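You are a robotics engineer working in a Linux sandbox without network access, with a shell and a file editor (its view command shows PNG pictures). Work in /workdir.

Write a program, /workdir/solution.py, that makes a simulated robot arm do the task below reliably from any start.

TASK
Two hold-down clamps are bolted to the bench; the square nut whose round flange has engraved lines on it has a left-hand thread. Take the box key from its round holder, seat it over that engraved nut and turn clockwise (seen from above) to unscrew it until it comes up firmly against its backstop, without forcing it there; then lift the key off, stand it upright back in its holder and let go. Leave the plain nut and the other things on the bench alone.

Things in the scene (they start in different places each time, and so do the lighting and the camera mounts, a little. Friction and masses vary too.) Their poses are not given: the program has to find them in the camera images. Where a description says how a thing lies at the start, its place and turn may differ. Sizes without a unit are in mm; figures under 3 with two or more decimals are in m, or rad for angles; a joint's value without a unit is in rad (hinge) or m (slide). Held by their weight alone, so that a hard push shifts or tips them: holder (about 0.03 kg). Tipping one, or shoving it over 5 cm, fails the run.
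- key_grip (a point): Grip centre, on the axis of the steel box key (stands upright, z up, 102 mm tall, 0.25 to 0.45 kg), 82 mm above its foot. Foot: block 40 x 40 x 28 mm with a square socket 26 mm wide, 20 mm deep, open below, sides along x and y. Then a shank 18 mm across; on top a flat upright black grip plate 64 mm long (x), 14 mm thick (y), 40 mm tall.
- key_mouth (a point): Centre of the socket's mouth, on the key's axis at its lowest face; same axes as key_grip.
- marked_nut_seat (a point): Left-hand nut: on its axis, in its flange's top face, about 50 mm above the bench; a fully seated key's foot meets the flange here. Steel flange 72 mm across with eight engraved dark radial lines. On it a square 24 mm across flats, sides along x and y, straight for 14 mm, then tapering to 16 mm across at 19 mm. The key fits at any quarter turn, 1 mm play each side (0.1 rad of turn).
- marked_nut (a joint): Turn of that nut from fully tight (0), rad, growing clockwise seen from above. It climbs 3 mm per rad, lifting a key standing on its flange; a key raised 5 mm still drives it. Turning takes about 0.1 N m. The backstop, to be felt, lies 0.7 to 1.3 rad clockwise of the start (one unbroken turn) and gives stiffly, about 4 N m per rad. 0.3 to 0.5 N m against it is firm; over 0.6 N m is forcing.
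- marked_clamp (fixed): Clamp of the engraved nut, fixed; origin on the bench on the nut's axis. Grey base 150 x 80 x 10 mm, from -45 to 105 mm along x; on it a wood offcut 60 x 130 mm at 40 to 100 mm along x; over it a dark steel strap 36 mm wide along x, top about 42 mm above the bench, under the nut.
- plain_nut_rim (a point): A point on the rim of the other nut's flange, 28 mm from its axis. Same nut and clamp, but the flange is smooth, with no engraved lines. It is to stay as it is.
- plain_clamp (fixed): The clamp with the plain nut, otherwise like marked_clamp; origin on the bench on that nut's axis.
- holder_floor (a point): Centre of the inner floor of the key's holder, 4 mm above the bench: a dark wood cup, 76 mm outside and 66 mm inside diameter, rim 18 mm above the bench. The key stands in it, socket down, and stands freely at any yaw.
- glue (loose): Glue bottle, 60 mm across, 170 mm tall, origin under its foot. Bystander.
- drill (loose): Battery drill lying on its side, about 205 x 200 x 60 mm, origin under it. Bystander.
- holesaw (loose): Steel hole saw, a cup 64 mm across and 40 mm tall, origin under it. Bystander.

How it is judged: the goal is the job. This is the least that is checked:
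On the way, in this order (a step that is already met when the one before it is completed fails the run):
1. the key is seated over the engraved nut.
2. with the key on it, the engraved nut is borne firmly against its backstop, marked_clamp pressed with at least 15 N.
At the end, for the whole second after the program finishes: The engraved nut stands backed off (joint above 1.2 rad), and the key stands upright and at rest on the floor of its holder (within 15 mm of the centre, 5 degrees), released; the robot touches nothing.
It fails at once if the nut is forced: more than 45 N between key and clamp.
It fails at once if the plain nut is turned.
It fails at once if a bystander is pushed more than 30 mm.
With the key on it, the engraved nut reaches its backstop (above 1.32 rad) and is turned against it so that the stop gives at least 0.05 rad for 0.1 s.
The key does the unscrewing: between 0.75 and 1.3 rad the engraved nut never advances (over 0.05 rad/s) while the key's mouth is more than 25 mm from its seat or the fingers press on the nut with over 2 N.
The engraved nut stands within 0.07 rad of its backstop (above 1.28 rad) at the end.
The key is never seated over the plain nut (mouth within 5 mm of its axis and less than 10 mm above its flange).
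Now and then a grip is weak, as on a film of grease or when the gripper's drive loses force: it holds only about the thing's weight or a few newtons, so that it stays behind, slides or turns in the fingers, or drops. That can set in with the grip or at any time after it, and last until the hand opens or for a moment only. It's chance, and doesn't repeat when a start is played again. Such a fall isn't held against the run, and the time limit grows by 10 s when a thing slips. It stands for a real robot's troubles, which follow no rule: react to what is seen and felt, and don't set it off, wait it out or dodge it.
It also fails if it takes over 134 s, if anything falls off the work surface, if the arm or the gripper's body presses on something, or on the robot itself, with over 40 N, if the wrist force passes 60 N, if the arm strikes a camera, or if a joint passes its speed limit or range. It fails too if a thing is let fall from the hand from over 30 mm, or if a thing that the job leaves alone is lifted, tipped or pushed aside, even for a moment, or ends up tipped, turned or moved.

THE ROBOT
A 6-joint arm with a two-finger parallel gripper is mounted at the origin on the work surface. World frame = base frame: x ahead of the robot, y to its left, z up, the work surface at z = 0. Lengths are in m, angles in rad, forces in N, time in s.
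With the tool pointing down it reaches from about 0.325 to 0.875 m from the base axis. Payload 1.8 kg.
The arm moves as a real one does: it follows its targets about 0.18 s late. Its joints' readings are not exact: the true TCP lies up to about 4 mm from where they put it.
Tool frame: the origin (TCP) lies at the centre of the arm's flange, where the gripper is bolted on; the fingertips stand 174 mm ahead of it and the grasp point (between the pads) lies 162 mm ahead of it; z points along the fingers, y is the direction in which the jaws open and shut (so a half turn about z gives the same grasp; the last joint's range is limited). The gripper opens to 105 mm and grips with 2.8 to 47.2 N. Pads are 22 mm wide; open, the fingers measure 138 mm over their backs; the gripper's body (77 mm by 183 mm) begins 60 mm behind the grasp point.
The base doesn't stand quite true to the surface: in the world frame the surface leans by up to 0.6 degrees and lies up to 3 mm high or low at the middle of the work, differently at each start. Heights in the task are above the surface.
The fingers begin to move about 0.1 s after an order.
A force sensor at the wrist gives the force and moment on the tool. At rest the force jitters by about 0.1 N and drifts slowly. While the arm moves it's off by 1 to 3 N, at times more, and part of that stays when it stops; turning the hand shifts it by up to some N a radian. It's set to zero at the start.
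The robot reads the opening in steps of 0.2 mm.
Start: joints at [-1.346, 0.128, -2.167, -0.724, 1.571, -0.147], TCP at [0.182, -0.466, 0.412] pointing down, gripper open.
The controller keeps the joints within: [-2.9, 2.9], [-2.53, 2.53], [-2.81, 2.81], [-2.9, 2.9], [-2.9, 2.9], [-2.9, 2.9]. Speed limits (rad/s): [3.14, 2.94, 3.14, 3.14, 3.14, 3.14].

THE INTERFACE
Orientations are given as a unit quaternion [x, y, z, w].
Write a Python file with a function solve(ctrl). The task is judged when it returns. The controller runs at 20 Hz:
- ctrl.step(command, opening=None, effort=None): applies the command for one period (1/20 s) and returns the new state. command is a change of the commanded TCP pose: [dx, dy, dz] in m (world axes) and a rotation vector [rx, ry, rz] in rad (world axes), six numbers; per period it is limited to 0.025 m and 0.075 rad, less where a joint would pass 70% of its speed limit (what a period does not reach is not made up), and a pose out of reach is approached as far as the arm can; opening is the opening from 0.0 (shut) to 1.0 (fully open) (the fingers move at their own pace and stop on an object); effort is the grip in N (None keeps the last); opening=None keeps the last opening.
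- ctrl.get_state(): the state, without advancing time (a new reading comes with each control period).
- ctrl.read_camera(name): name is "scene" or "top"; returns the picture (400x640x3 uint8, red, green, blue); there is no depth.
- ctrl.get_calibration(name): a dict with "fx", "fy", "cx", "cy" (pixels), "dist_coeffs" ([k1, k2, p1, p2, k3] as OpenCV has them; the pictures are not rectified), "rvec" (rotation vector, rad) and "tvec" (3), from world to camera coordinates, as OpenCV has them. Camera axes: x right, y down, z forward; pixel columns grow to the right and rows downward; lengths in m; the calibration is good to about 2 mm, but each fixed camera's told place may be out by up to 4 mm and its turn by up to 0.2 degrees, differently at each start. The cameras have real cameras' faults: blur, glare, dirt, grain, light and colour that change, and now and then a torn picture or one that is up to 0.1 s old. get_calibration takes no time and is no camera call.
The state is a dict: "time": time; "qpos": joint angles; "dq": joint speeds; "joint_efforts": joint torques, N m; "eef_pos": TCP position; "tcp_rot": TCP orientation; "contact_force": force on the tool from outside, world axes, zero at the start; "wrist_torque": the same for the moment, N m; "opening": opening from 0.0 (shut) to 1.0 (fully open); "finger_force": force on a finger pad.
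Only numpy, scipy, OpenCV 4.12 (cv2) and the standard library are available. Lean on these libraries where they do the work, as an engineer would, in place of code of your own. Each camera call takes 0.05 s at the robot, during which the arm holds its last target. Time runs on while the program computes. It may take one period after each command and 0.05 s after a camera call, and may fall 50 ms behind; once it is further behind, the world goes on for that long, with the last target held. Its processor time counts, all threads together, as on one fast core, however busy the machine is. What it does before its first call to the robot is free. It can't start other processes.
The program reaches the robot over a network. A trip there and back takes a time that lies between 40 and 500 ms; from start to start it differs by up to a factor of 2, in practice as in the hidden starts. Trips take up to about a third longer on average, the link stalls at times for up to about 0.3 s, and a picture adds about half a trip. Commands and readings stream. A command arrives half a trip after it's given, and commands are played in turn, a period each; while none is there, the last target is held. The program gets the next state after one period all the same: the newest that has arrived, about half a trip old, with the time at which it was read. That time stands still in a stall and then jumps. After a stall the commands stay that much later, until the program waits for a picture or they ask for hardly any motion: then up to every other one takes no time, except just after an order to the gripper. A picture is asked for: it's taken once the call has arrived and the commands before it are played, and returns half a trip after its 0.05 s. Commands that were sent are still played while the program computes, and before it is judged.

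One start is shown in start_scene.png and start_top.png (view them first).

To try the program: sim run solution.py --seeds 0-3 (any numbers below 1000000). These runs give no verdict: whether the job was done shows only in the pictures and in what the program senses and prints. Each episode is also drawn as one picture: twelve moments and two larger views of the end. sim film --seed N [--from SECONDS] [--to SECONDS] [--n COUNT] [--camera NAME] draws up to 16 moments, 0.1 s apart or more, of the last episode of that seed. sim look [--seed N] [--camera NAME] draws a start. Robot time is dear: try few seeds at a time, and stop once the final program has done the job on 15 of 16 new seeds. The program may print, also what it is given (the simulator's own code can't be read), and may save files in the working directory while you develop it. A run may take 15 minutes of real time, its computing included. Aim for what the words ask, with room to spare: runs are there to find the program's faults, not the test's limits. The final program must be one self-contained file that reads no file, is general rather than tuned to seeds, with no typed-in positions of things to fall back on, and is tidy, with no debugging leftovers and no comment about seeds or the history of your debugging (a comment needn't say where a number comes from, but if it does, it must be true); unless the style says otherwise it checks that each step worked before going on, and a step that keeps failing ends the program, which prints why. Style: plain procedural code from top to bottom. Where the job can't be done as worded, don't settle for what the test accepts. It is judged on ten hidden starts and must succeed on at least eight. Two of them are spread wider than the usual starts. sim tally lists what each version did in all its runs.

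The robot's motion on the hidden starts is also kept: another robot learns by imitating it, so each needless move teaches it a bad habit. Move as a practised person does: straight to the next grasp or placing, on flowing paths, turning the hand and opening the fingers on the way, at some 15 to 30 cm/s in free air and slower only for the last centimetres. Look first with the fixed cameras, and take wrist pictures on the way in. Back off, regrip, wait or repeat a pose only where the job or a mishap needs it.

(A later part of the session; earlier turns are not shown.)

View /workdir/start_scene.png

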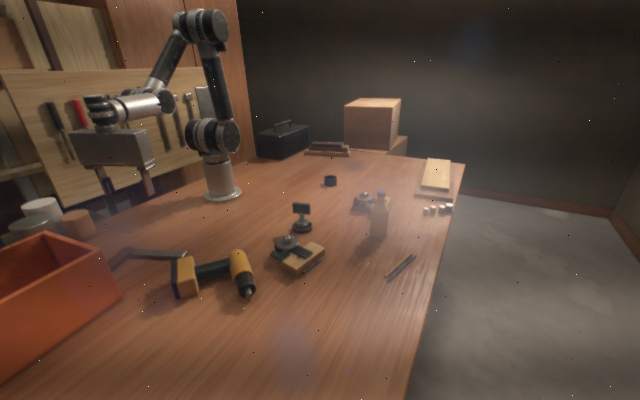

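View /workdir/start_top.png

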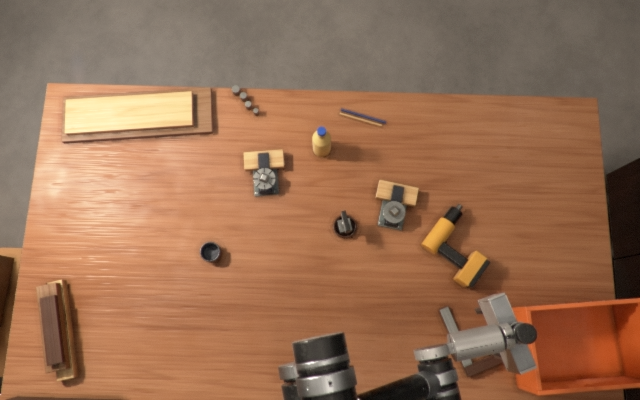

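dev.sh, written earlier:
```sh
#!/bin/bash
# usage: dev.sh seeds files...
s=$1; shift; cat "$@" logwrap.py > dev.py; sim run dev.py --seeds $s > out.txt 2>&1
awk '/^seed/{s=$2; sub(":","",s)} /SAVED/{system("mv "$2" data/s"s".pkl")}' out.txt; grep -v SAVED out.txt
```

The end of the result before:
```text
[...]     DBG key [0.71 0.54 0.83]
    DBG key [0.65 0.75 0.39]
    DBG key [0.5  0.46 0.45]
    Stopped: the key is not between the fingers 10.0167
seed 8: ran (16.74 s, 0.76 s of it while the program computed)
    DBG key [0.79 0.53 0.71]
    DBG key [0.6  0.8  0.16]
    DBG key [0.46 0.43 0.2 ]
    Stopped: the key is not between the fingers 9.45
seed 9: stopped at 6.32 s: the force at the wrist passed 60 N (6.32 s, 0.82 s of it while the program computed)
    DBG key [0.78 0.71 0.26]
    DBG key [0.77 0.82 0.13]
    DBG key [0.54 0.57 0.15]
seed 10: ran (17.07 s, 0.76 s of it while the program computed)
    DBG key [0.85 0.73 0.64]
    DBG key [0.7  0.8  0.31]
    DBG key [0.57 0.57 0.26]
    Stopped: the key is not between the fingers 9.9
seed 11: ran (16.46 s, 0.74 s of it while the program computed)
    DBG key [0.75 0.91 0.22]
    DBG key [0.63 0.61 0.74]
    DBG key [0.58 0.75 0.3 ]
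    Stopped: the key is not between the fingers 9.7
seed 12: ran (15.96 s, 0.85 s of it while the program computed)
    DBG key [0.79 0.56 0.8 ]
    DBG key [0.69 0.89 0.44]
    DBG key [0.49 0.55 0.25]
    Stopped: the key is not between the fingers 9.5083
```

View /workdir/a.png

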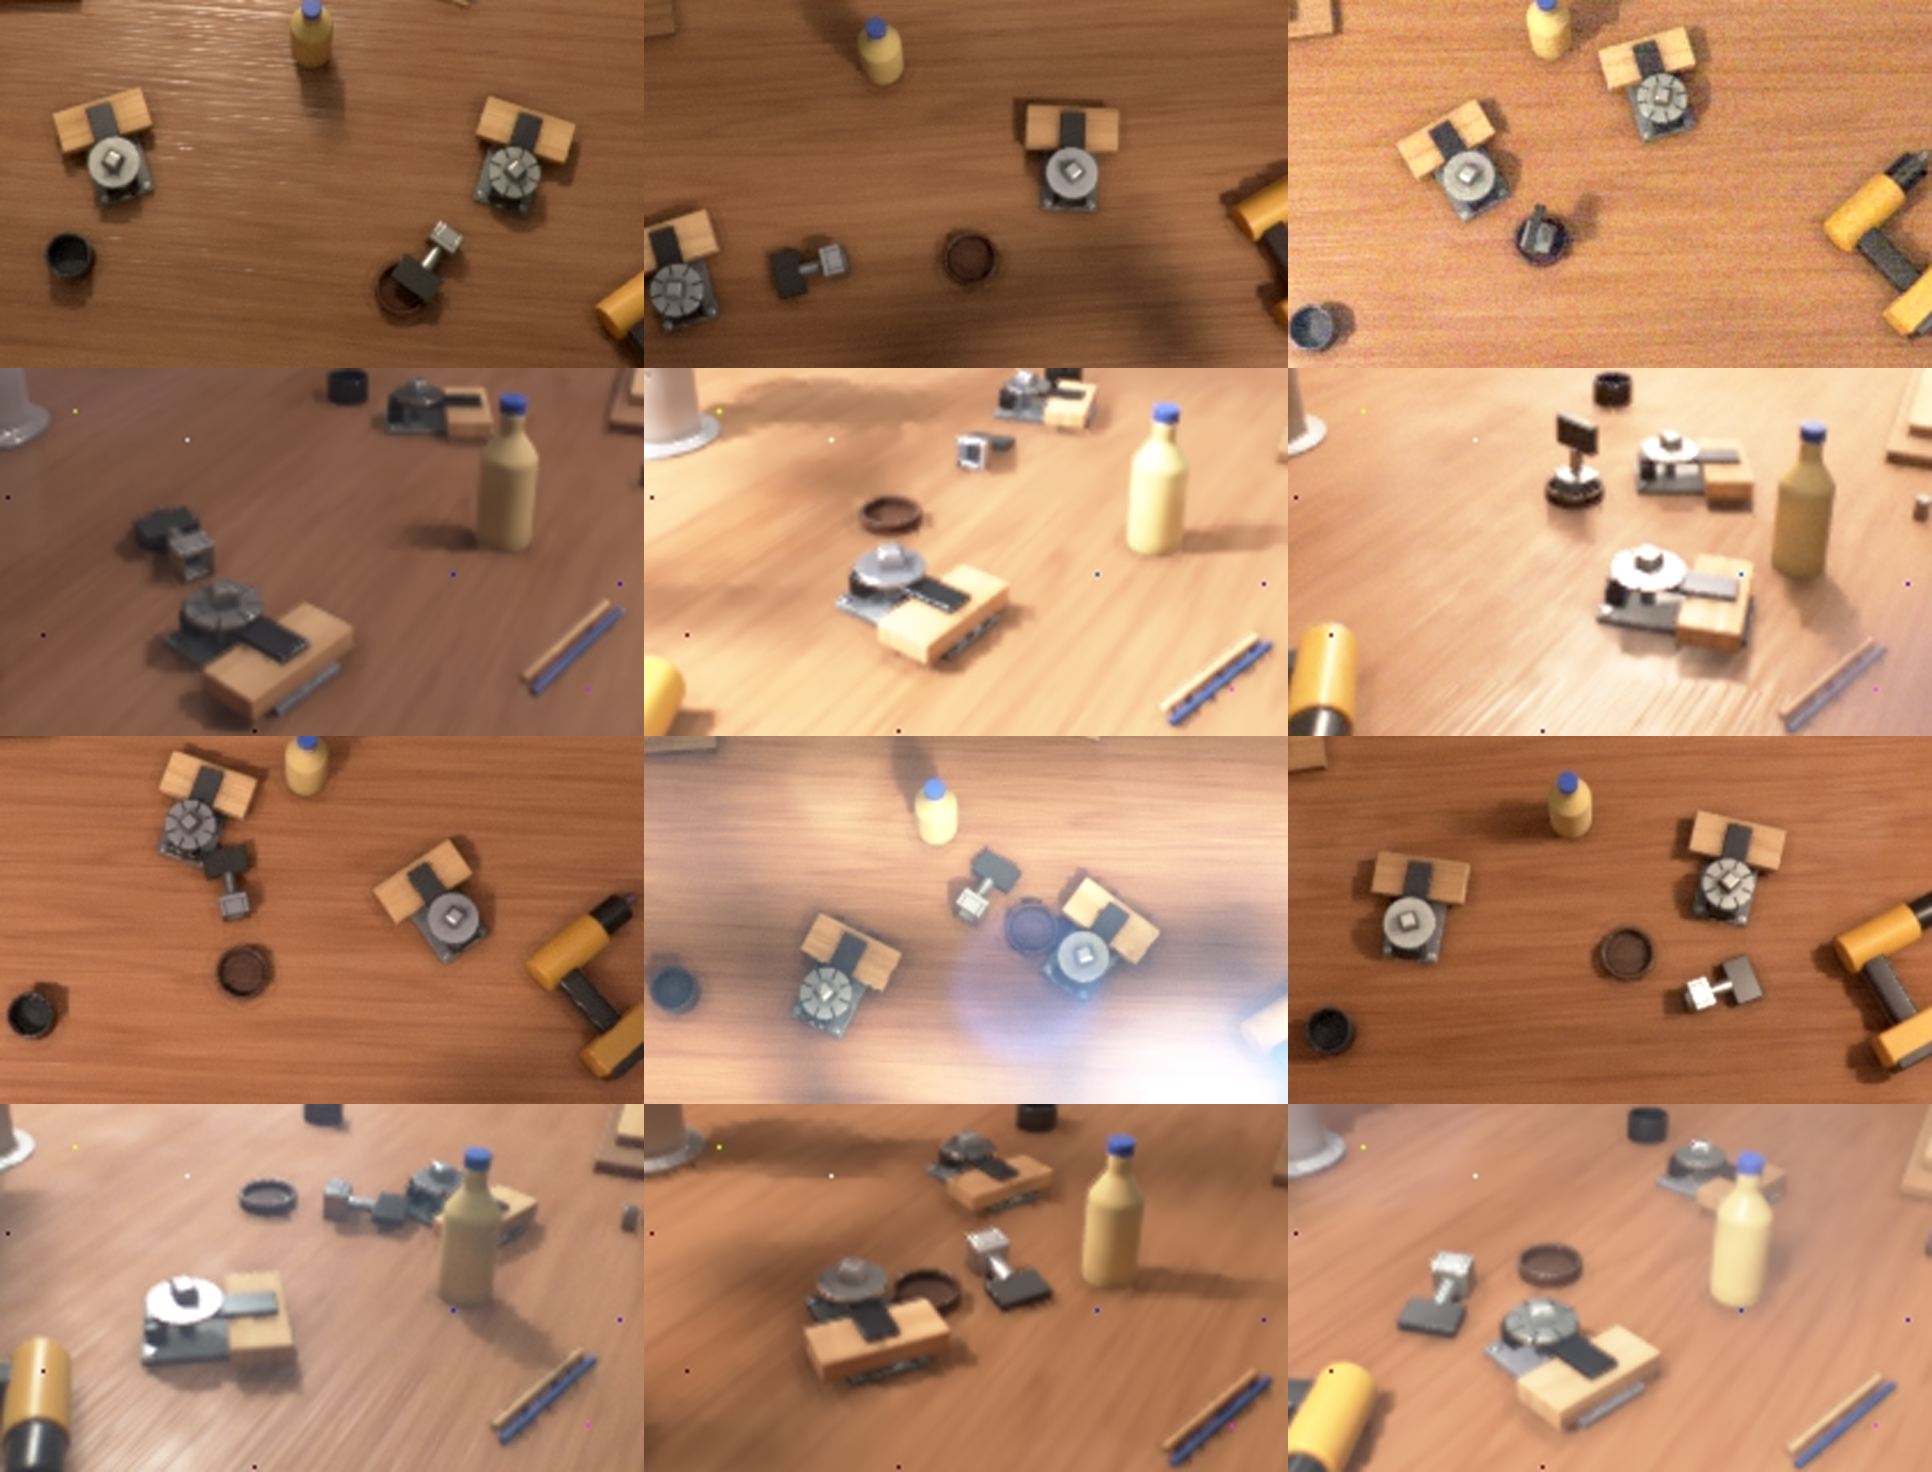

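```bash
cd /workdir; grep -A9 "^seed 9:" out.txt; grep -e "DBG pose" -e shift out.txt; python3 show.py 9 5 7 2; python3 tv.py 9 11 7
```

View /workdir/a.png

```text
seed 9: stopped at 6.32 s: the force at the wrist passed 60 N (6.32 s, 0.82 s of it while the program computed)
  peaks (forces smoothed over 0.04 s; joint_speed as a share of its limit): {'wrist_N': 71.18, 'joint_speed': 0.35}
  printed:
    DBG engr [np.float64(0.4), np.float64(0.03)]
    DBG key [0.78 0.71 0.26]
    DBG key [0.77 0.82 0.13]
    DBG key [0.54 0.57 0.15]
    DBG pose [ 0.488  0.067  1.095  0.001 -0.002] [-7.661  3.815] 0.06038680521105588
    SAVED /workdir/data/r0.000064.pkl
seed 10: ran (17.07 s, 0.76 s of it while the program computed)
    DBG pose [ 0.425 -0.141  0.819 -0.002 -0.001] [-4.661  3.89 ] 0.02345408184418829
    DBG shift [ 1.165 -1.089]
    DBG pose [ 0.446  0.027  2.741  0.002 -0.001] [ 8.446 -6.38 ] -0.07998632840582731
    DBG shift [1.042 2.457]
    DBG pose [ 0.488  0.067  1.095  0.001 -0.002] [-7.661  3.815] 0.06038680521105588
    DBG pose [ 0.461  0.07   2.559 -0.001 -0.003] [-0.932  5.58 ] -0.07363821359246447
    DBG shift [-0.125 -0.19 ]
    DBG pose [ 0.552 -0.083  0.274  0.001  0.002] [ 7.948 -4.051] -0.006207374586488346
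    DBG shift [-0.035  0.125]
    DBG pose [ 0.505 -0.067 -0.064  0.001  0.002] [ 4.798 -5.19 ] 0.02868098870916979
    DBG shift [-0.002 -0.032]
5.08 c 479.4 51.5 66.9 1.031 p 398.4 -82.7 94.9 0.450 F -0.4 1.2 -0.1 T 0.030 -0.017 -0.006 o 46.0 45.9 f 0.0
5.18 c 483.4 58.5 65.6 1.061 p 413.3 -56.9 90.0 0.563 F -0.9 0.8 -0.5 T 0.031 -0.020 -0.009 o 46.0 45.9 f 0.0
5.26 c 486.0 63.0 63.5 1.080 p 423.6 -38.8 86.4 0.641 F -0.5 -0.1 -0.7 T 0.049 -0.036 -0.013 o 46.0 45.9 f 0.0
5.36 c 487.5 65.4 55.2 1.091 p 435.8 -17.4 82.1 0.734 F 0.6 0.8 -0.1 T 0.044 -0.023 -0.005 o 46.0 45.9 f 0.0
5.47 c 488.0 66.4 40.0 1.095 p 448.4 4.7 77.9 0.829 F -0.7 0.8 -0.1 T 0.060 -0.047 -0.005 o 46.0 45.9 f 0.0
5.58 c 488.1 66.5 22.6 1.095 p 456.7 19.7 74.8 0.893 F -0.3 0.4 -0.1 T 0.032 -0.014 -0.012 o 46.0 45.9 f 0.0
5.66 c 488.1 66.5 9.5 1.095 p 463.1 30.7 73.0 0.941 F -1.3 0.1 -0.3 T 0.035 0.000 -0.010 o 46.0 45.9 f 0.0
5.76 c 488.1 66.5 4.3 1.095 p 471.0 42.3 71.4 0.991 F -0.3 0.4 0.3 T 0.037 -0.020 -0.007 o 46.0 45.9 f 0.0
5.88 c 488.1 66.5 4.0 1.095 p 478.7 52.7 68.9 1.036 F -0.3 1.1 -0.4 T 0.045 -0.028 -0.012 o 46.0 45.9 f 0.0
5.97 c 488.1 66.5 4.0 1.095 p 482.9 58.9 66.4 1.063 F -0.2 0.8 0.3 T 0.037 -0.033 -0.013 o 40.7 45.9 f 0.0
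9 [0.83, 0.83, 0.47] 0.5477258610000001
[0.78, 0.77, 0.54, 0.52] 0.6676896629999999
[ 0.6794 -0.1125  0.2519] [-0.0004 -0.0029  0.0556] [0.4037 0.2026] [83.4 91.2 94.7 90.4 81.  69.8 66.7 70.8] scene [-0.0058  0.0015 -0.0208]
[0.5763 0.163  0.5111] [-0.0024 -0.0003 -0.078 ] [0.0338 0.3484] [91.3 85.3 68.5 61.1 68.6 84.  93.  93.5] scene [-0.0065  0.0027 -0.0302]
[ 0.4881  0.0665  1.0955  0.0014 -0.0017] [-0.0005  0.0018  0.0483  0.0014 -0.0017] scene [-0.0075  0.0036  0.0625] 0.996778026
11 [0.83, 0.6, 0.54] 0.42600096799999987
[0.76, 0.59, 0.56, 0.52] 0.5663680659999999
[0.4337 0.1718 5.8517] [ 0.0012 -0.0007 -0.0388] [ 0.3932 -0.3728] [63.2 65.7 65.  62.9 58.7 56.4 56.9 59.8] scene [ 0.0072 -0.0114  0.0117]
[ 0.4994 -0.1824  5.6778] [-0.0002  0.0006 -0.0164] [0.0207 0.3076] [16.7 17.  19.6 21.6 23.8 22.5 20.4 18.7] scene [ 0.0064 -0.007  -0.0122]
[ 0.437   0.3919  2.9006 -0.002  -0.0049] [ 0.0005  0.0033  0.0208 -0.002  -0.0049] scene [-0.0015 -0.0018 -0.2268] 0.8852667310000002
7 [0.79, 0.74, 0.44] 0.4499985460000002
[0.66, 0.63, 0.51, 0.46] 0.5842714690000004
[ 0.5872 -0.2796  6.0408] [-0.0011  0.0027 -0.046 ] [ 0.404  -0.3428] [120.4 127.2 130.2 124.2 113.3 103.2  99.1 116.4] scene [ 0.001  -0.0003 -0.0047]
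[0.5549 0.2755 0.4025] [-0.0028 -0.001   0.0098] [ 0.0433 -0.3629] [100.7 125.8 151.3 165.7 163.2 155.6 115.4  99. ] scene [-0.0007  0.0084  0.014 ]
[ 0.42    0.3247  2.4012 -0.0041  0.003 ] [ 0.0017 -0.0049  0.045  -0.0041  0.003 ] scene [-0.0009  0.0084 -0.1916] 0.9033292850000003
```

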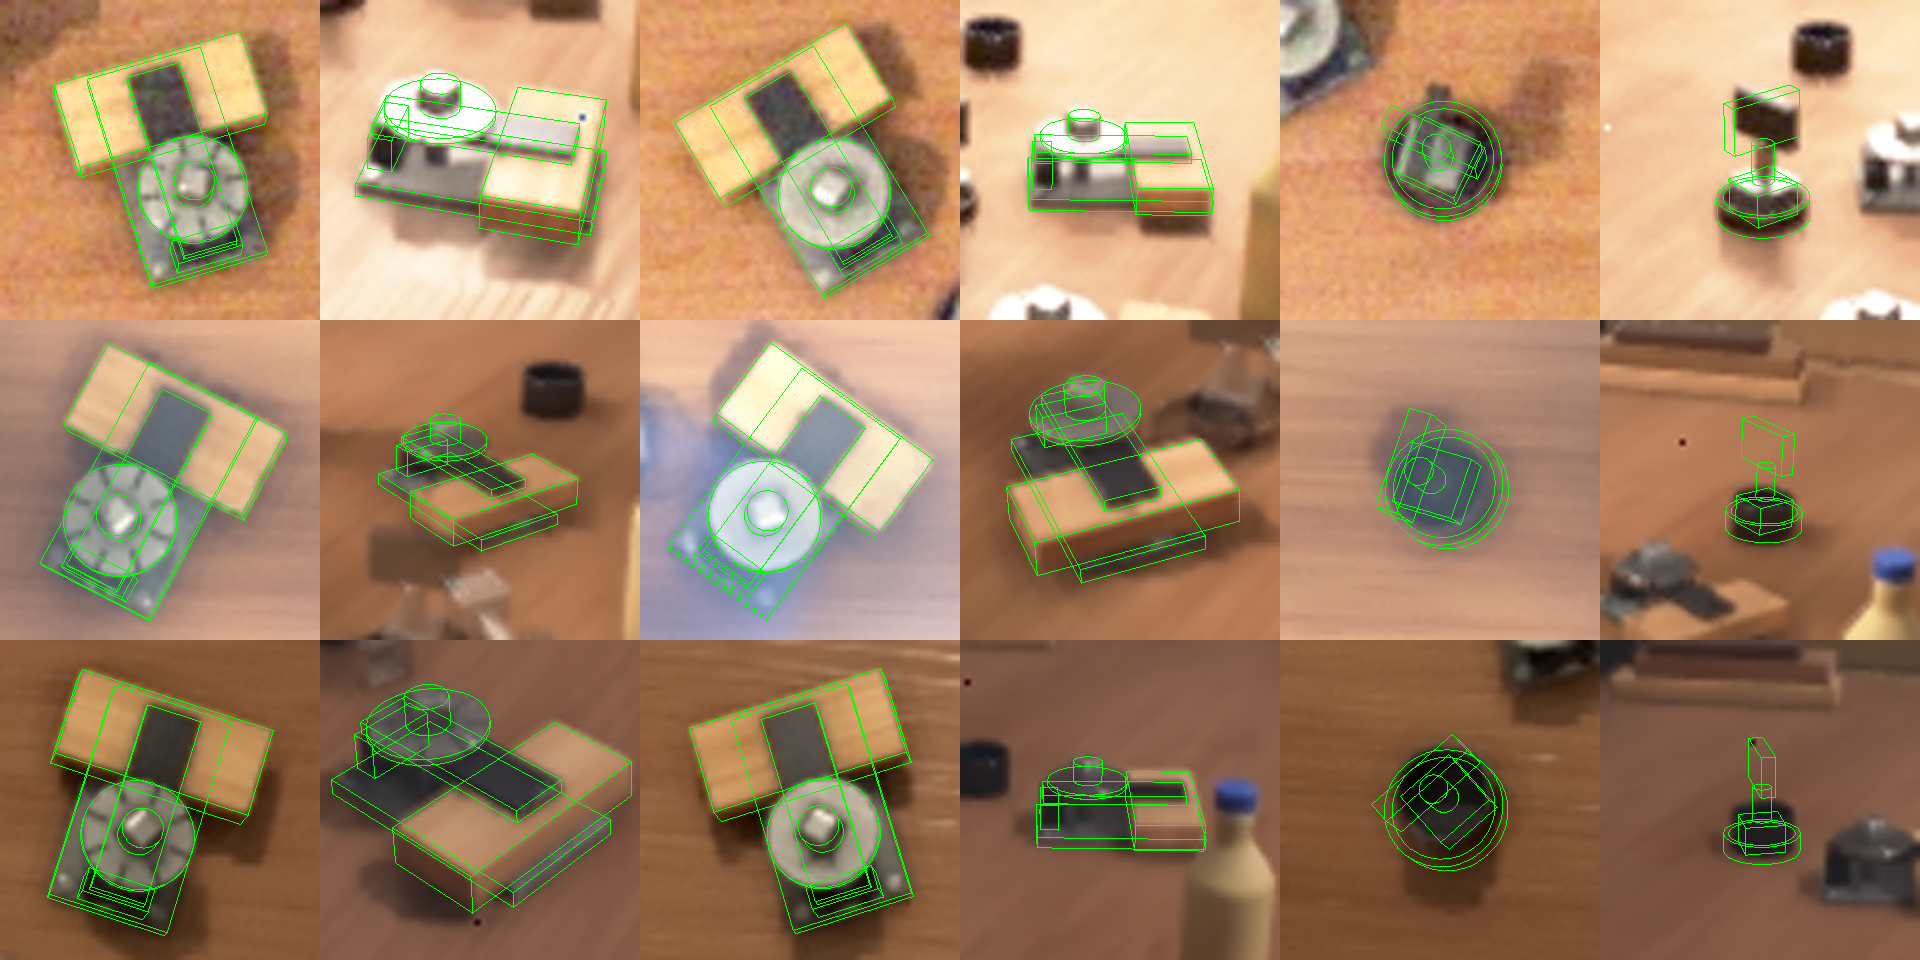

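```bash
cd /workdir; cat > g2.py <<'E'
import numpy as np
def solve(ctrl):
    ctrl.read_camera('top');ctrl.read_camera('scene')
E
./dev.sh 115-127 g2.py | grep -c ran; ./dev.sh 145-158 g2.py | grep -c ran
python3 - <<'E'
s=open('vis.py').read()
i=s.index('def match(');j=s.index('def fit(')
s=s[:i]+'''def shifted(cam, pose, shift):
    """The pose moved over the bench so that its image moves by so many pixels."""
    pixel = project(cam, np.array([[pose[0], pose[1], 0.03]]))[0]
    return np.r_[back_project(cam, pixel + shift, 0.03)[:2], pose[2:]]


def match(cam, model, pose, radius):
    """Peaks (score, pose) of the correlation with the roughly coloured model, within radius pixels."""
    faces = model(pose)
    low, high = window(cam, faces, 4)
    start, end = window(cam, faces, 4 + radius)
    drawn = coverage(cam, faces, low, high, 2) @ np.float32([BENCH] + [colour for colour, _ in faces])
    scores = cv2.matchTemplate(crop(cam["features"], start, end), features(drawn), cv2.TM_CCOEFF_NORMED)
    peaks = np.argwhere((scores == cv2.dilate(scores, np.ones((15, 15)))) & (scores >= min(0.3, scores.max())))
    return [(scores[r, c], shifted(cam, pose, start - low + (c, r))) for r, c in peaks]


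def best(scored):
    return max(scored, key=lambda item: item[0])


def search(cam, model, yaws, count):
    """Rough poses of the best separate matches within the arm's reach."""
    middle = back_project(cam, (cam["cx"], cam["cy"]), 0.0)
    peaks = [peak for yaw in yaws[::2] for peak in match(cam, model, np.r_[middle[:2], yaw], 200)]
    places = []
    for _, pose in sorted(peaks, key=lambda item: -item[0]):
        if 0.3 < np.hypot(*pose[:2]) < 0.9 and all(np.hypot(*(pose[:2] - p)) > 0.07 for p in places):
            places.append(pose[:2])
            if len(places) == count:
                break
    return [best(peak for yaw in yaws for peak in match(cam, model, np.r_[place, yaw], 6))[1] for place in places]


def tones(image):
    """Colours with the brightness toned down, since shadows change it more than the hue."""
    root = np.sqrt(image)
    return root - 0.6 * root.mean(2, keepdims=True)


def misfit(cam, faces, low, high, radius=0):
    """What is left of the picture when each face has the colour that suits it best.

    The axes are pixel, shift down, shift right and colour, for shifts of up to radius pixels.
    """
    shares = coverage(cam, faces, low, high, 3 if radius else 6)
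    v, u = np.mgrid[-1:1:shares.shape[0] * 1j, -1:1:shares.shape[1] * 1j]
    basis = np.dstack([shares, shares[..., 0] * u, shares[..., 0] * v]).reshape(u.size, -1)
    inverse = np.linalg.solve(basis.T @ basis + 1e-3 * np.eye(basis.shape[1]), basis.T)
    patch = cv2.getRectSubPix(cam["tones"], (high - low + 2 * radius).tolist(), ((low + high - 1) / 2).tolist())
    seen = sliding_window_view(patch, u.shape, axis=(0, 1)).reshape(-1, u.size).T
    left = seen - np.float32(basis) @ (np.float32(inverse) @ seen)
    return left.reshape(u.size, 2 * radius + 1, 2 * radius + 1, 3)


def cost(cam, faces, corners, radius=0):
    """Logarithm of the least squared misfit over the shifts, and that shift."""
    squares = np.square(misfit(cam, faces, *corners, radius)).sum(axis=(0, 3))
    row, column = np.unravel_index(squares.argmin(), squares.shape)
    return np.log(squares.min() + 1e-6), np.array([column, row]) - radius


'''+s[j:]
s=s.replace("misfit(cam, model(p), *corners) for","misfit(cam, model(p), *corners)[:, 0, 0] for")
s=s.replace("import numpy as np\n","import numpy as np\nfrom numpy.lib.stride_tricks import sliding_window_view\n")
s=s.replace("CLAMP = (","SAW = cylinder(BLACK, 32, 0, 40) + [(BLACK, circle(28, 40))]\nCLAMP = (")
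open('vis.py','w').write(s)
s=open('main.py').read()
s=s.replace('''    cam["features"] = features(cam["image"])''','''    cam["features"], cam["tones"] = features(cam["image"]), tones(cam["image"])''')
i=s.index('def find_nut');j=s.index('def survey')
s=s[:i]+'''def find_nut(top):
    """(x, y, yaw of its square) of the engraved nut, or None."""
    clamps = [fit([top], clamp_model, pose, [0.7 * MM, 0.7 * MM, 0.015])
              for pose in search(top, clamp_model, np.arange(32) * np.pi / 16, 3)]
    clamp = max(clamps, key=lambda pose: engraving(top, pose)[0])
    strength, line = engraving(top, clamp)
    print("DBG engr", np.round([engraving(top, c)[0] for c in clamps], 2))
    if strength < 0.22:
        return None
    corners = window(top, standing(SQUARE, clamp), 2)
    squares = [np.r_[clamp[:2], line + side * np.pi / 8] for side in (1, -1)]   # flats lie between lines
    return min(squares, key=lambda pose: cost(top, standing(CLAMP, clamp) + standing(SQUARE, pose), corners)[0])


def rate_as_key(cams, place):
    """How much better the key in its holder explains a place than the hole saw; its pose in each picture."""
    yaws = np.arange(12) * np.pi / 12
    gains, poses = 0.0, []
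    for cam in cams:
        corners = window(cam, standing(cylinder(BLACK, 38, 0, 106), place), 2)
        costs = [cost(cam, key_in_holder_model(np.r_[place[:2], yaw]), corners, 4) for yaw in yaws]
        gains += cost(cam, standing(SAW, place), corners, 4)[0] - np.array([value for value, _ in costs])
        poses.append([shifted(cam, np.r_[place[:2], yaw], shift) for yaw, (_, shift) in zip(yaws, costs)])
    print("DBG key", np.round(gains.max(), 2), np.round(gains.max() - np.roll(gains, -gains.argmax())[2:-1].max(), 2))
    return gains.max(), np.array(poses)[:, gains.argmax()]


def find_key_in_holder(top, side):
    """The key's (x, y, yaw), the holder's (x, y) and how far off the side camera sees them, or None."""
    places = search(top, key_in_holder_model, np.arange(8) * np.pi / 8, 4)
    gain, (from_top, from_side) = best(rate_as_key([top, side], place) for place in places)
    if gain < 0.6:
        return None
    pose = fit([top], key_in_holder_model, np.r_[from_top, 0, 0], [0.7 * MM, 0.7 * MM, 0.03, 0.7 * MM, 0.7 * MM])
    key, offset = pose[:3], limited(pose[3:], 4.5 * MM)
    from_side = fit([side], lambda p: key_in_holder_model(np.r_[p, offset]), from_side, [MM, MM, 0.04])
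    print("DBG pose", pose, (from_side - key)[:2] * 1e3, from_side[2] - key[2])
    return key, key[:2] + offset, limited((from_side - key)[:2], 20 * MM)


'''+s[j:]
open('main.py','w').write(s)
E
cat > tp.py <<'E'
import pickle,sys,time,io,contextlib
exec(open('vis.py').read()+open('main.py').read());cv2.setNumThreads(1);np.set_printoptions(precision=3,suppress=True,linewidth=150)
class C:
    def __init__(s,sd,i=0): s.d=pickle.load(open(f'data/s{sd}.pkl','rb'));s.i=i
    def get_calibration(s,n): return s.d['cal'][n]
    def read_camera(s,n): return s.d[n][s.i]
def over(cam,faces,h=20,z=4):
    lo,hi=window(cam,faces,4);m=(lo+hi)//2;lo=m-h;hi=m+h
    im=cv2.resize(crop(cam['image'],lo,hi),None,fx=z,fy=z,interpolation=cv2.INTER_CUBIC).clip(0,255).astype('u1')
    for c,p in faces:
        o=np.round(((project(cam,p)-lo+.5)*z-.5)*16).astype('i4')
        if len(o)>4 or cv2.contourArea(o,True)<0: cv2.polylines(im,[cv2.convexHull(o)],True,(0,255,0),1,cv2.LINE_8,4)
    return im
if __name__=='__main__':
  R=[]
  for sd in sys.argv[1:]:
    c=C(sd);t=time.process_time();o=io.StringIO()
    with contextlib.redirect_stdout(o):
        top,side=look(c,'top'),look(c,'scene');n=find_nut(top);k,h,d=find_key_in_holder(top,side)
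    print(sd,o.getvalue().replace('\n',' ').replace('DBG ',''),'%.2f'%(time.process_time()-t))
    R.append(np.hstack([over(top,standing(SQUARE[5:6],n)),over(top,standing(KEY[-1:],k,FLOOR_Z)+standing(HOLDER[:1],np.r_[h,0])),over(side,standing(KEY[-6:]+HOLDER[:1],k+np.r_[d,0],FLOOR_Z))]))
  R+=[R[0]*0]*(-len(R)%4)
  cv2.imwrite('a.png',np.vstack([np.hstack(R[i:i+4]) for i in range(0,len(R),4)])[...,::-1])
E
OPENBLAS_NUM_THREADS=1 python3 tp.py $(seq 0 12) $(seq 115 127) $(seq 145 158)
```

View /workdir/a.png

```text
13
14
0 engr [0.04 0.39 0.08] key 0.0 0.11 key 0.81 0.39 key 0.28 0.05 key 0.34 0.01 pose [ 0.484  0.127  0.591  0.003 -0.001] [-13.811  14.138] -0.01989622542634606  1.45
1 engr [0.36 0.05 0.06] key 2.77 1.83 key -0.53 0.18 key 0.16 0.04 key 0.48 0.18 pose [ 0.524 -0.077  2.55  -0.001  0.   ] [  6.99  -12.239] -0.0605749205750179  1.36
2 engr [0.43 0.07 0.03] key 2.67 0.97 key -0.56 0.1 key 0.23 0.12 key 0.38 0.02 pose [ 0.452  0.01   0.748 -0.001 -0.001] [-9.359  3.033] 0.03979374598711727  1.43
3 engr [0.4  0.02 0.03] key -0.58 0.07 key 2.18 1.28 key 0.24 0.08 key 0.26 0.0 pose [ 0.464 -0.061  2.818 -0.002 -0.003] [ 2.42  -3.442] -0.11664801950799308  1.55
4 engr [0.03 0.4  0.01] key 2.21 0.98 key -0.75 0.16 key 0.25 0.1 key 0.62 0.05 pose [ 0.562  0.039  0.724 -0.002 -0.002] [-5.908 11.946] 0.09017344854772091  1.62
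5 engr [0.4  0.03 0.  ] key 1.81 0.66 key 0.16 0.18 key 0.2 0.05 key 0.3 0.02 pose [ 0.564 -0.027  2.982 -0.002 -0.004] [ 3.56  -5.601] -0.17182456817478053  1.54
6 engr [0.42 0.08 0.03] key 2.02 1.02 key -0.61 0.1 key 0.28 0.08 key 0.47 0.05 pose [ 0.525  0.034  2.412 -0.003 -0.003] [-3.319  6.628] -0.05344118544831922  1.46
7 engr [0.41 0.05 0.04] key 2.78 1.14 key -0.53 0.09 key 0.48 0.04 key 0.47 0.05 pose [ 0.424 -0.141  0.814 -0.002 -0.   ] [-3.872  4.368] 0.0016340588778255283  1.61
8 engr [0.01 0.43 0.05] key 2.48 1.18 key -0.29 0.05 key 0.26 0.05 key 0.28 0.0 pose [ 0.446  0.027  2.741  0.002 -0.001] [ 7.243 -5.363] -0.07744623504579007  1.56
9 engr [0.03 0.4  0.06] key 1.29 0.42 key -0.08 0.21 key 0.33 0.05 key 0.38 0.03 pose [ 0.489  0.071  2.857  0.001 -0.006] [-8.567  3.483] -0.14093701817095283  1.64
10 engr [0.39 0.02 0.01] key 1.93 1.05 key -0.66 0.13 key 0.29 0.08 key 0.49 0.07 pose [ 0.461  0.07   2.559 -0.001 -0.003] [-0.579  6.807] -0.07128901172429325  1.41
11 engr [0.36 0.01 0.01] key -0.77 0.13 key 0.35 0.08 key 1.6 0.57 key -0.16 0.06 pose [ 0.552 -0.083  0.273  0.001  0.002] [ 7.95  -4.651] -0.013545137653127315  1.63
12 engr [0.43 0.04 0.11] key 2.64 1.39 key -0.61 0.19 key 0.52 0.0 key 0.39 0.08 pose [ 0.505 -0.067 -0.066  0.001  0.002] [ 4.178 -5.726] -0.01329273827373982  1.58
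115 engr [0.38 0.03 0.13] key -0.69 0.19 key 3.2 1.38 key 0.34 0.07 key 0.23 0.01 pose [ 0.496 -0.111  0.193 -0.    -0.001] [ 4.793 -8.146] -0.02962347395718104  1.37
116 engr [0.41 0.02 0.08] key 0.01 0.19 key 1.85 0.38 key 0.5 0.11 key 0.24 0.08 pose [ 0.513  0.027  0.756 -0.002  0.002] [ 3.394 -0.455] -0.12922532567754408  1.67
117 engr [0.43 0.03 0.02] key -0.16 0.1 key 2.0 0.88 key 0.47 0.06 key 0.28 0.03 pose [ 0.57  -0.008  0.227 -0.002 -0.001] [-1.373 -0.35 ] 0.04596871960908175  1.43
118 engr [0.37 0.02 0.05] key 0.1 0.17 key 1.92 0.73 key 0.34 0.05 key 0.35 0.04 pose [ 0.472  0.06   0.022  0.004 -0.001] [  4.553 -11.719] -0.2123523883521557  1.61
119 engr [0.43 0.03 0.04] key 2.27 1.24 key -0.49 0.25 key 0.13 0.08 key 0.62 0.07 pose [ 0.514 -0.009  2.537  0.001  0.   ] [-0.927 -7.655] -0.021755395792424803  1.52
120 engr [0.41 0.04 0.05] key 1.3 0.46 key -0.69 0.01 key 0.21 0.01 key 0.53 0.07 pose [ 0.439 -0.112  0.039  0.004  0.   ] [2.374 1.203] -0.1568556301295757  1.47
121 engr [0.43 0.02 0.05] key -0.3 0.12 key 2.76 0.98 key 0.31 0.09 key 0.48 0.05 pose [ 0.418  0.102  0.348 -0.001 -0.002] [ 3.21  11.393] -0.013059984166175098  1.51
122 engr [0.02 0.43 0.08] key -0.26 0.05 key 2.18 1.01 key 0.52 0.1 key 0.34 0.04 pose [ 0.436 -0.017  2.774  0.    -0.003] [ 7.843 -1.077] -0.1150373203679913  1.48
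123 engr [0.37 0.01 0.12] key 2.43 0.75 key -0.59 0.14 key 0.06 0.03 key 0.5 0.04 pose [ 0.431  0.079  0.677 -0.001 -0.002] [-10.339   6.641] 0.0825072310294489  1.50
124 engr [0.04 0.46 0.04] key 1.56 0.89 key -0.23 0.19 key 0.47 0.07 key 0.55 0.15 pose [0.544 0.096 0.251 0.001 0.001] [-10.057   9.328] 0.011749051455408388  1.57
125 engr [0.42 0.05 0.03] key 1.59 0.86 key -0.11 0.1 key 0.21 0.0 key 0.37 0.01 pose [ 0.472 -0.094  2.787 -0.    -0.001] [12.456 -8.929] 0.10273256385698915  1.41
126 engr [0.45 0.02 0.03] key 1.29 0.71 key 0.07 0.19 key 0.47 0.13 key 0.54 0.04 pose [ 0.508  0.06   2.49  -0.003 -0.   ] [-3.36  11.567] -0.030530504845083684  1.57
127 engr [0.44 0.02 0.06] key -0.62 0.21 key 2.89 1.12 key 0.22 0.04 key 0.17 0.0 pose [ 0.476  0.038  0.126 -0.001 -0.001] [-4.436 -0.91 ] -0.04049492739140989  1.25
145 engr [0.4  0.03 0.09] key 0.28 0.26 key 2.4 0.96 key 0.25 0.12 key 0.58 0.14 pose [ 0.428 -0.124  0.233  0.002  0.001] [ 8.498 -5.069] -0.127547940146178  1.49
146 engr [0.03 0.4  0.  ] key -0.39 0.14 key 1.62 1.03 key 0.28 0.05 key 0.53 0.02 pose [ 0.542  0.148  0.227 -0.001 -0.002] [-2.042 -1.196] -0.07884747558971869  1.52
147 engr [0.01 0.45 0.06] key 1.3 0.74 key -0.37 0.13 key 0.4 0.03 key 0.24 0.03 pose [0.545 0.123 2.413 0.001 0.004] [ 3.081 -8.041] -0.076367542669177  1.38
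148 engr [0.02 0.42 0.08] key -0.48 0.11 key 0.97 0.52 key 0.43 0.09 key 0.2 0.08 pose [ 0.578  0.017  0.724 -0.002  0.002] [-5.162  3.389] 0.12385153610259303  1.37
149 engr [0.02 0.47 0.03] key 0.06 0.13 key 1.31 0.33 key 0.55 0.21 key 0.52 0.03 pose [ 0.519 -0.066  0.471 -0.002  0.004] [7.086 1.91 ] 0.07514394290745274  1.51
150 engr [0.03 0.38 0.01] key -0.04 0.22 key 1.22 0.59 key 0.33 0.09 key 0.16 0.07 pose [ 0.509  0.042  0.004 -0.    -0.001] [11.916 -2.188] -0.04962086632847786  1.38
151 engr [0.42 0.06 0.02] key 1.69 0.53 key -0.21 0.06 key 0.21 0.05 key 0.59 0.1 pose [ 0.557 -0.035  0.321  0.001 -0.001] [ 5.312 -3.913] -0.05578927896916869  1.46
152 engr [0.05 0.38 0.02] key -0.38 0.07 key 2.77 1.0 key 0.32 0.06 key 0.21 0.02 pose [ 0.437 -0.04   0.691 -0.004  0.003] [10.597 -2.2  ] 0.047214667648077135  1.29
153 engr [0.04 0.34 0.04] key 1.51 0.81 key -0.57 0.1 key 0.29 0.02 key 0.29 0.05 pose [ 0.448  0.136  2.948 -0.001  0.002] [-1.134 -2.643] -0.1045015580579638  1.38
154 engr [0.02 0.42 0.  ] key 2.41 0.7 key -0.47 0.02 key 0.43 0.08 key 0.32 0.09 pose [0.434 0.006 0.391 0.002 0.006] [10.158 -5.819] -0.03198734461329866  1.44
155 engr [0.44 0.03 0.02] key -0.54 0.0 key 1.52 0.54 key 0.41 0.05 key 0.25 0.03 pose [ 0.507 -0.127  0.755 -0.001  0.   ] [-5.356 -0.204] 0.02296379655599612  1.31
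156 engr [0.45 0.04 0.01] key -0.57 0.02 key 2.54 1.24 key 0.69 0.1 key 0.27 0.08 pose [ 0.434 -0.013  2.925 -0.003  0.002] [-4.951  2.236] -0.056258747391402686  1.27
157 engr [0.39 0.02 0.12] key 1.93 0.58 key -0.5 0.25 key 0.22 0.03 key 0.4 0.05 pose [ 0.513 -0.01   0.575  0.    -0.003] [-1.598  3.099] -0.07233342535793785  1.44
158 engr [0.43 0.   0.03] key 2.4 1.2 key -0.22 0.14 key 0.26 0.05 key 0.41 0.03 pose [ 0.524 -0.062  2.693  0.003 -0.004] [-3.217  1.464] -0.10095687270164477  1.55
```

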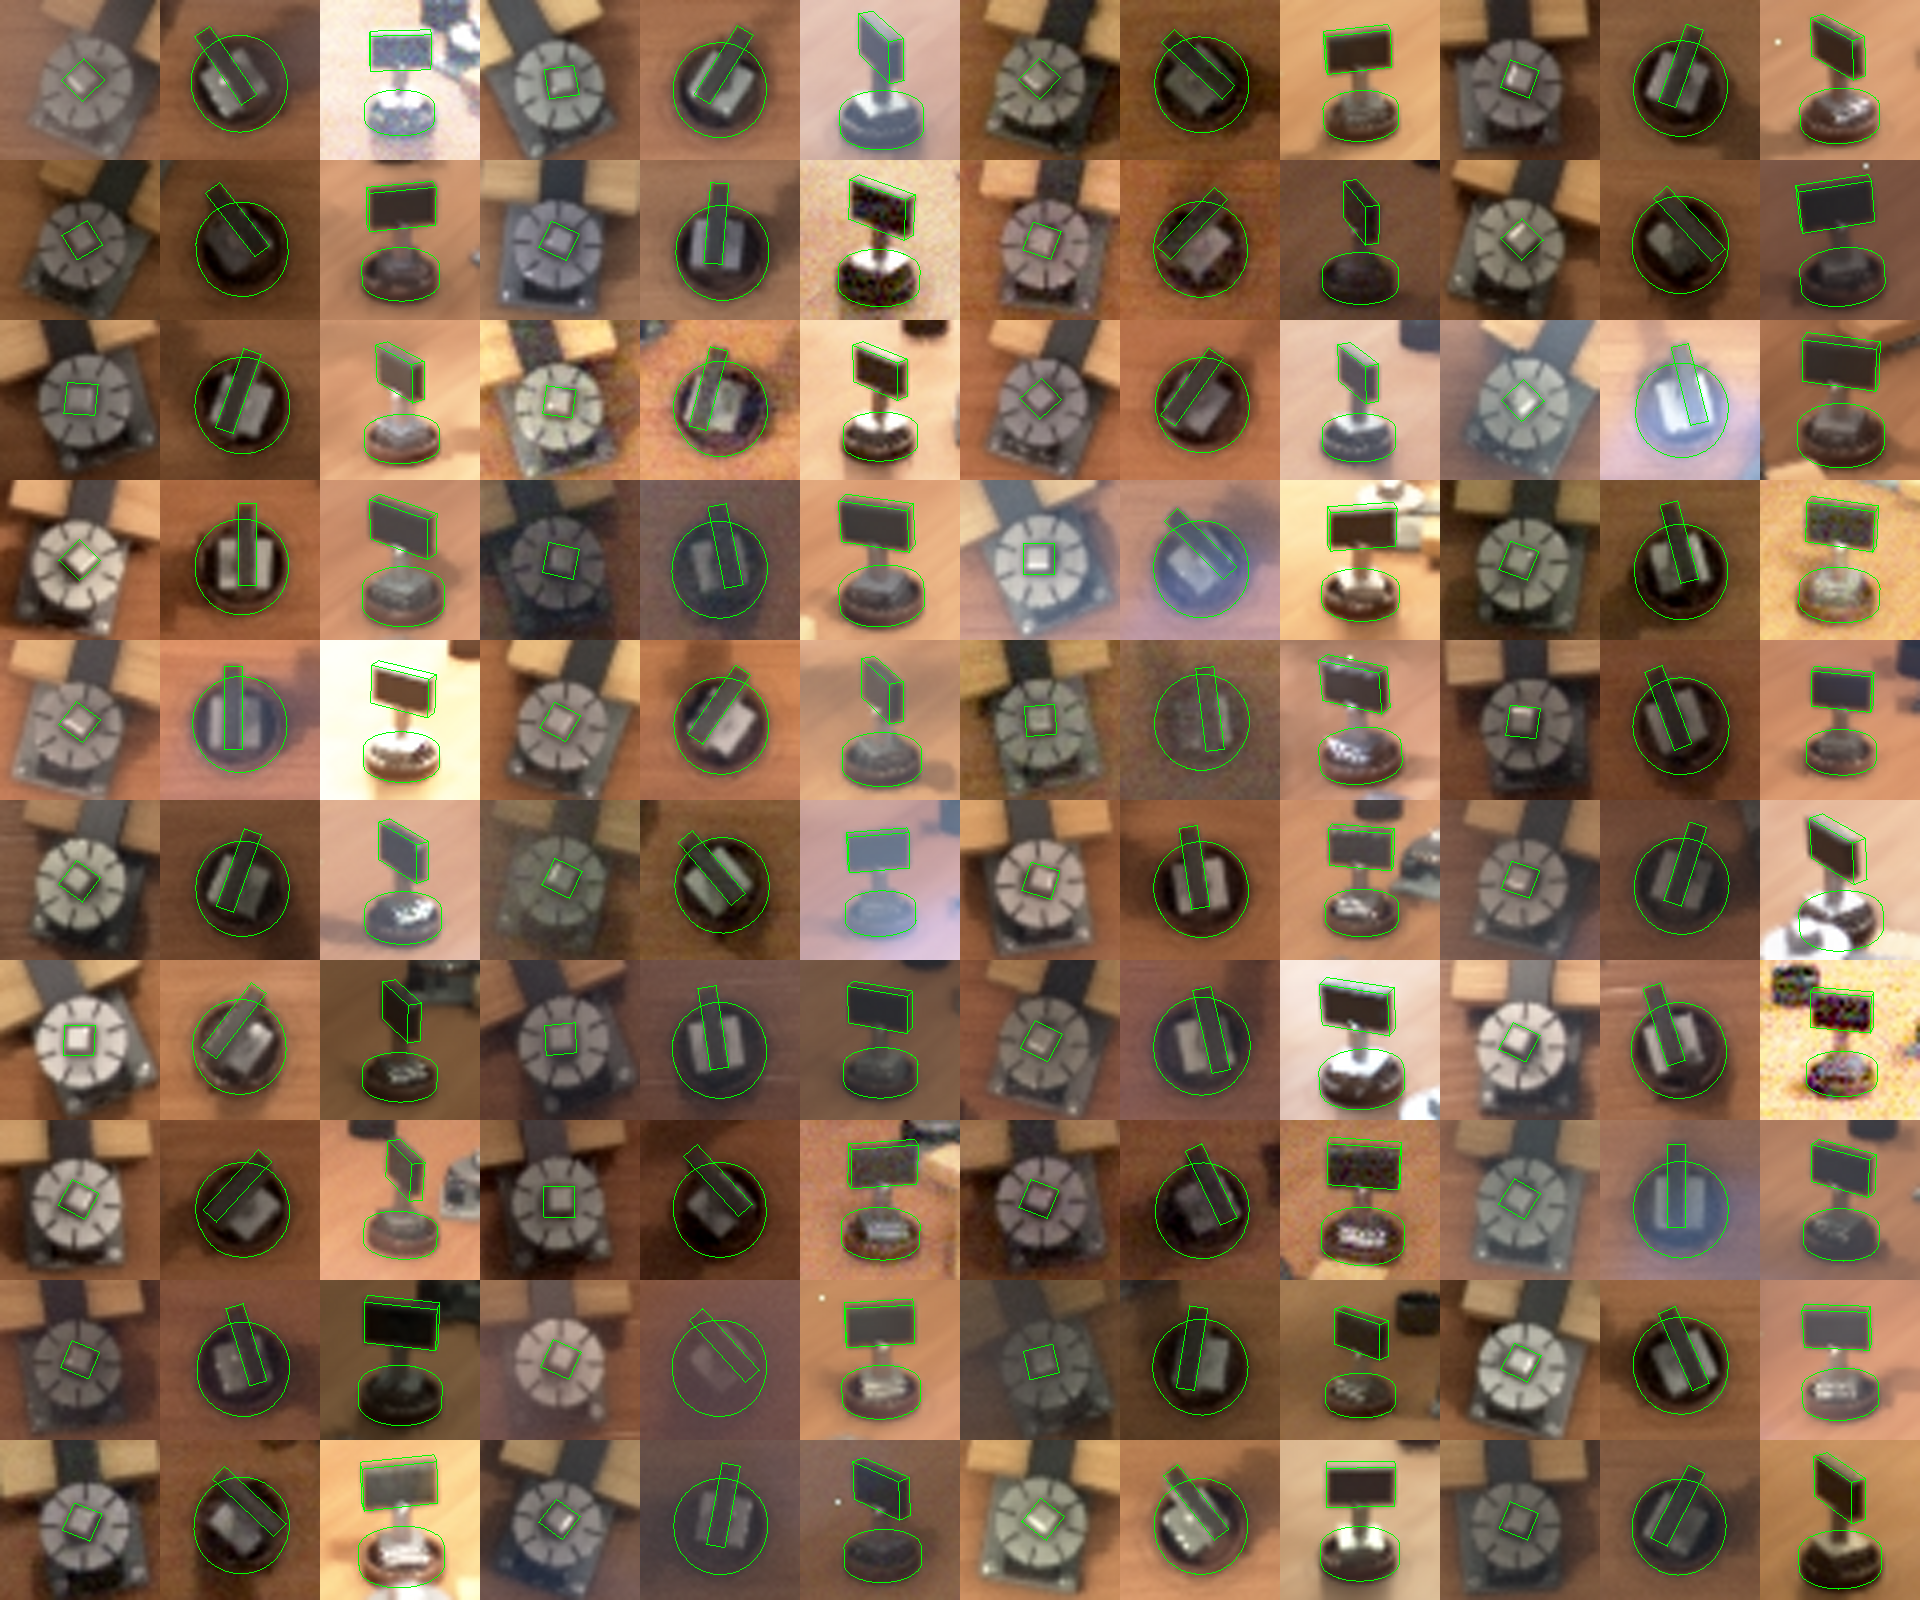

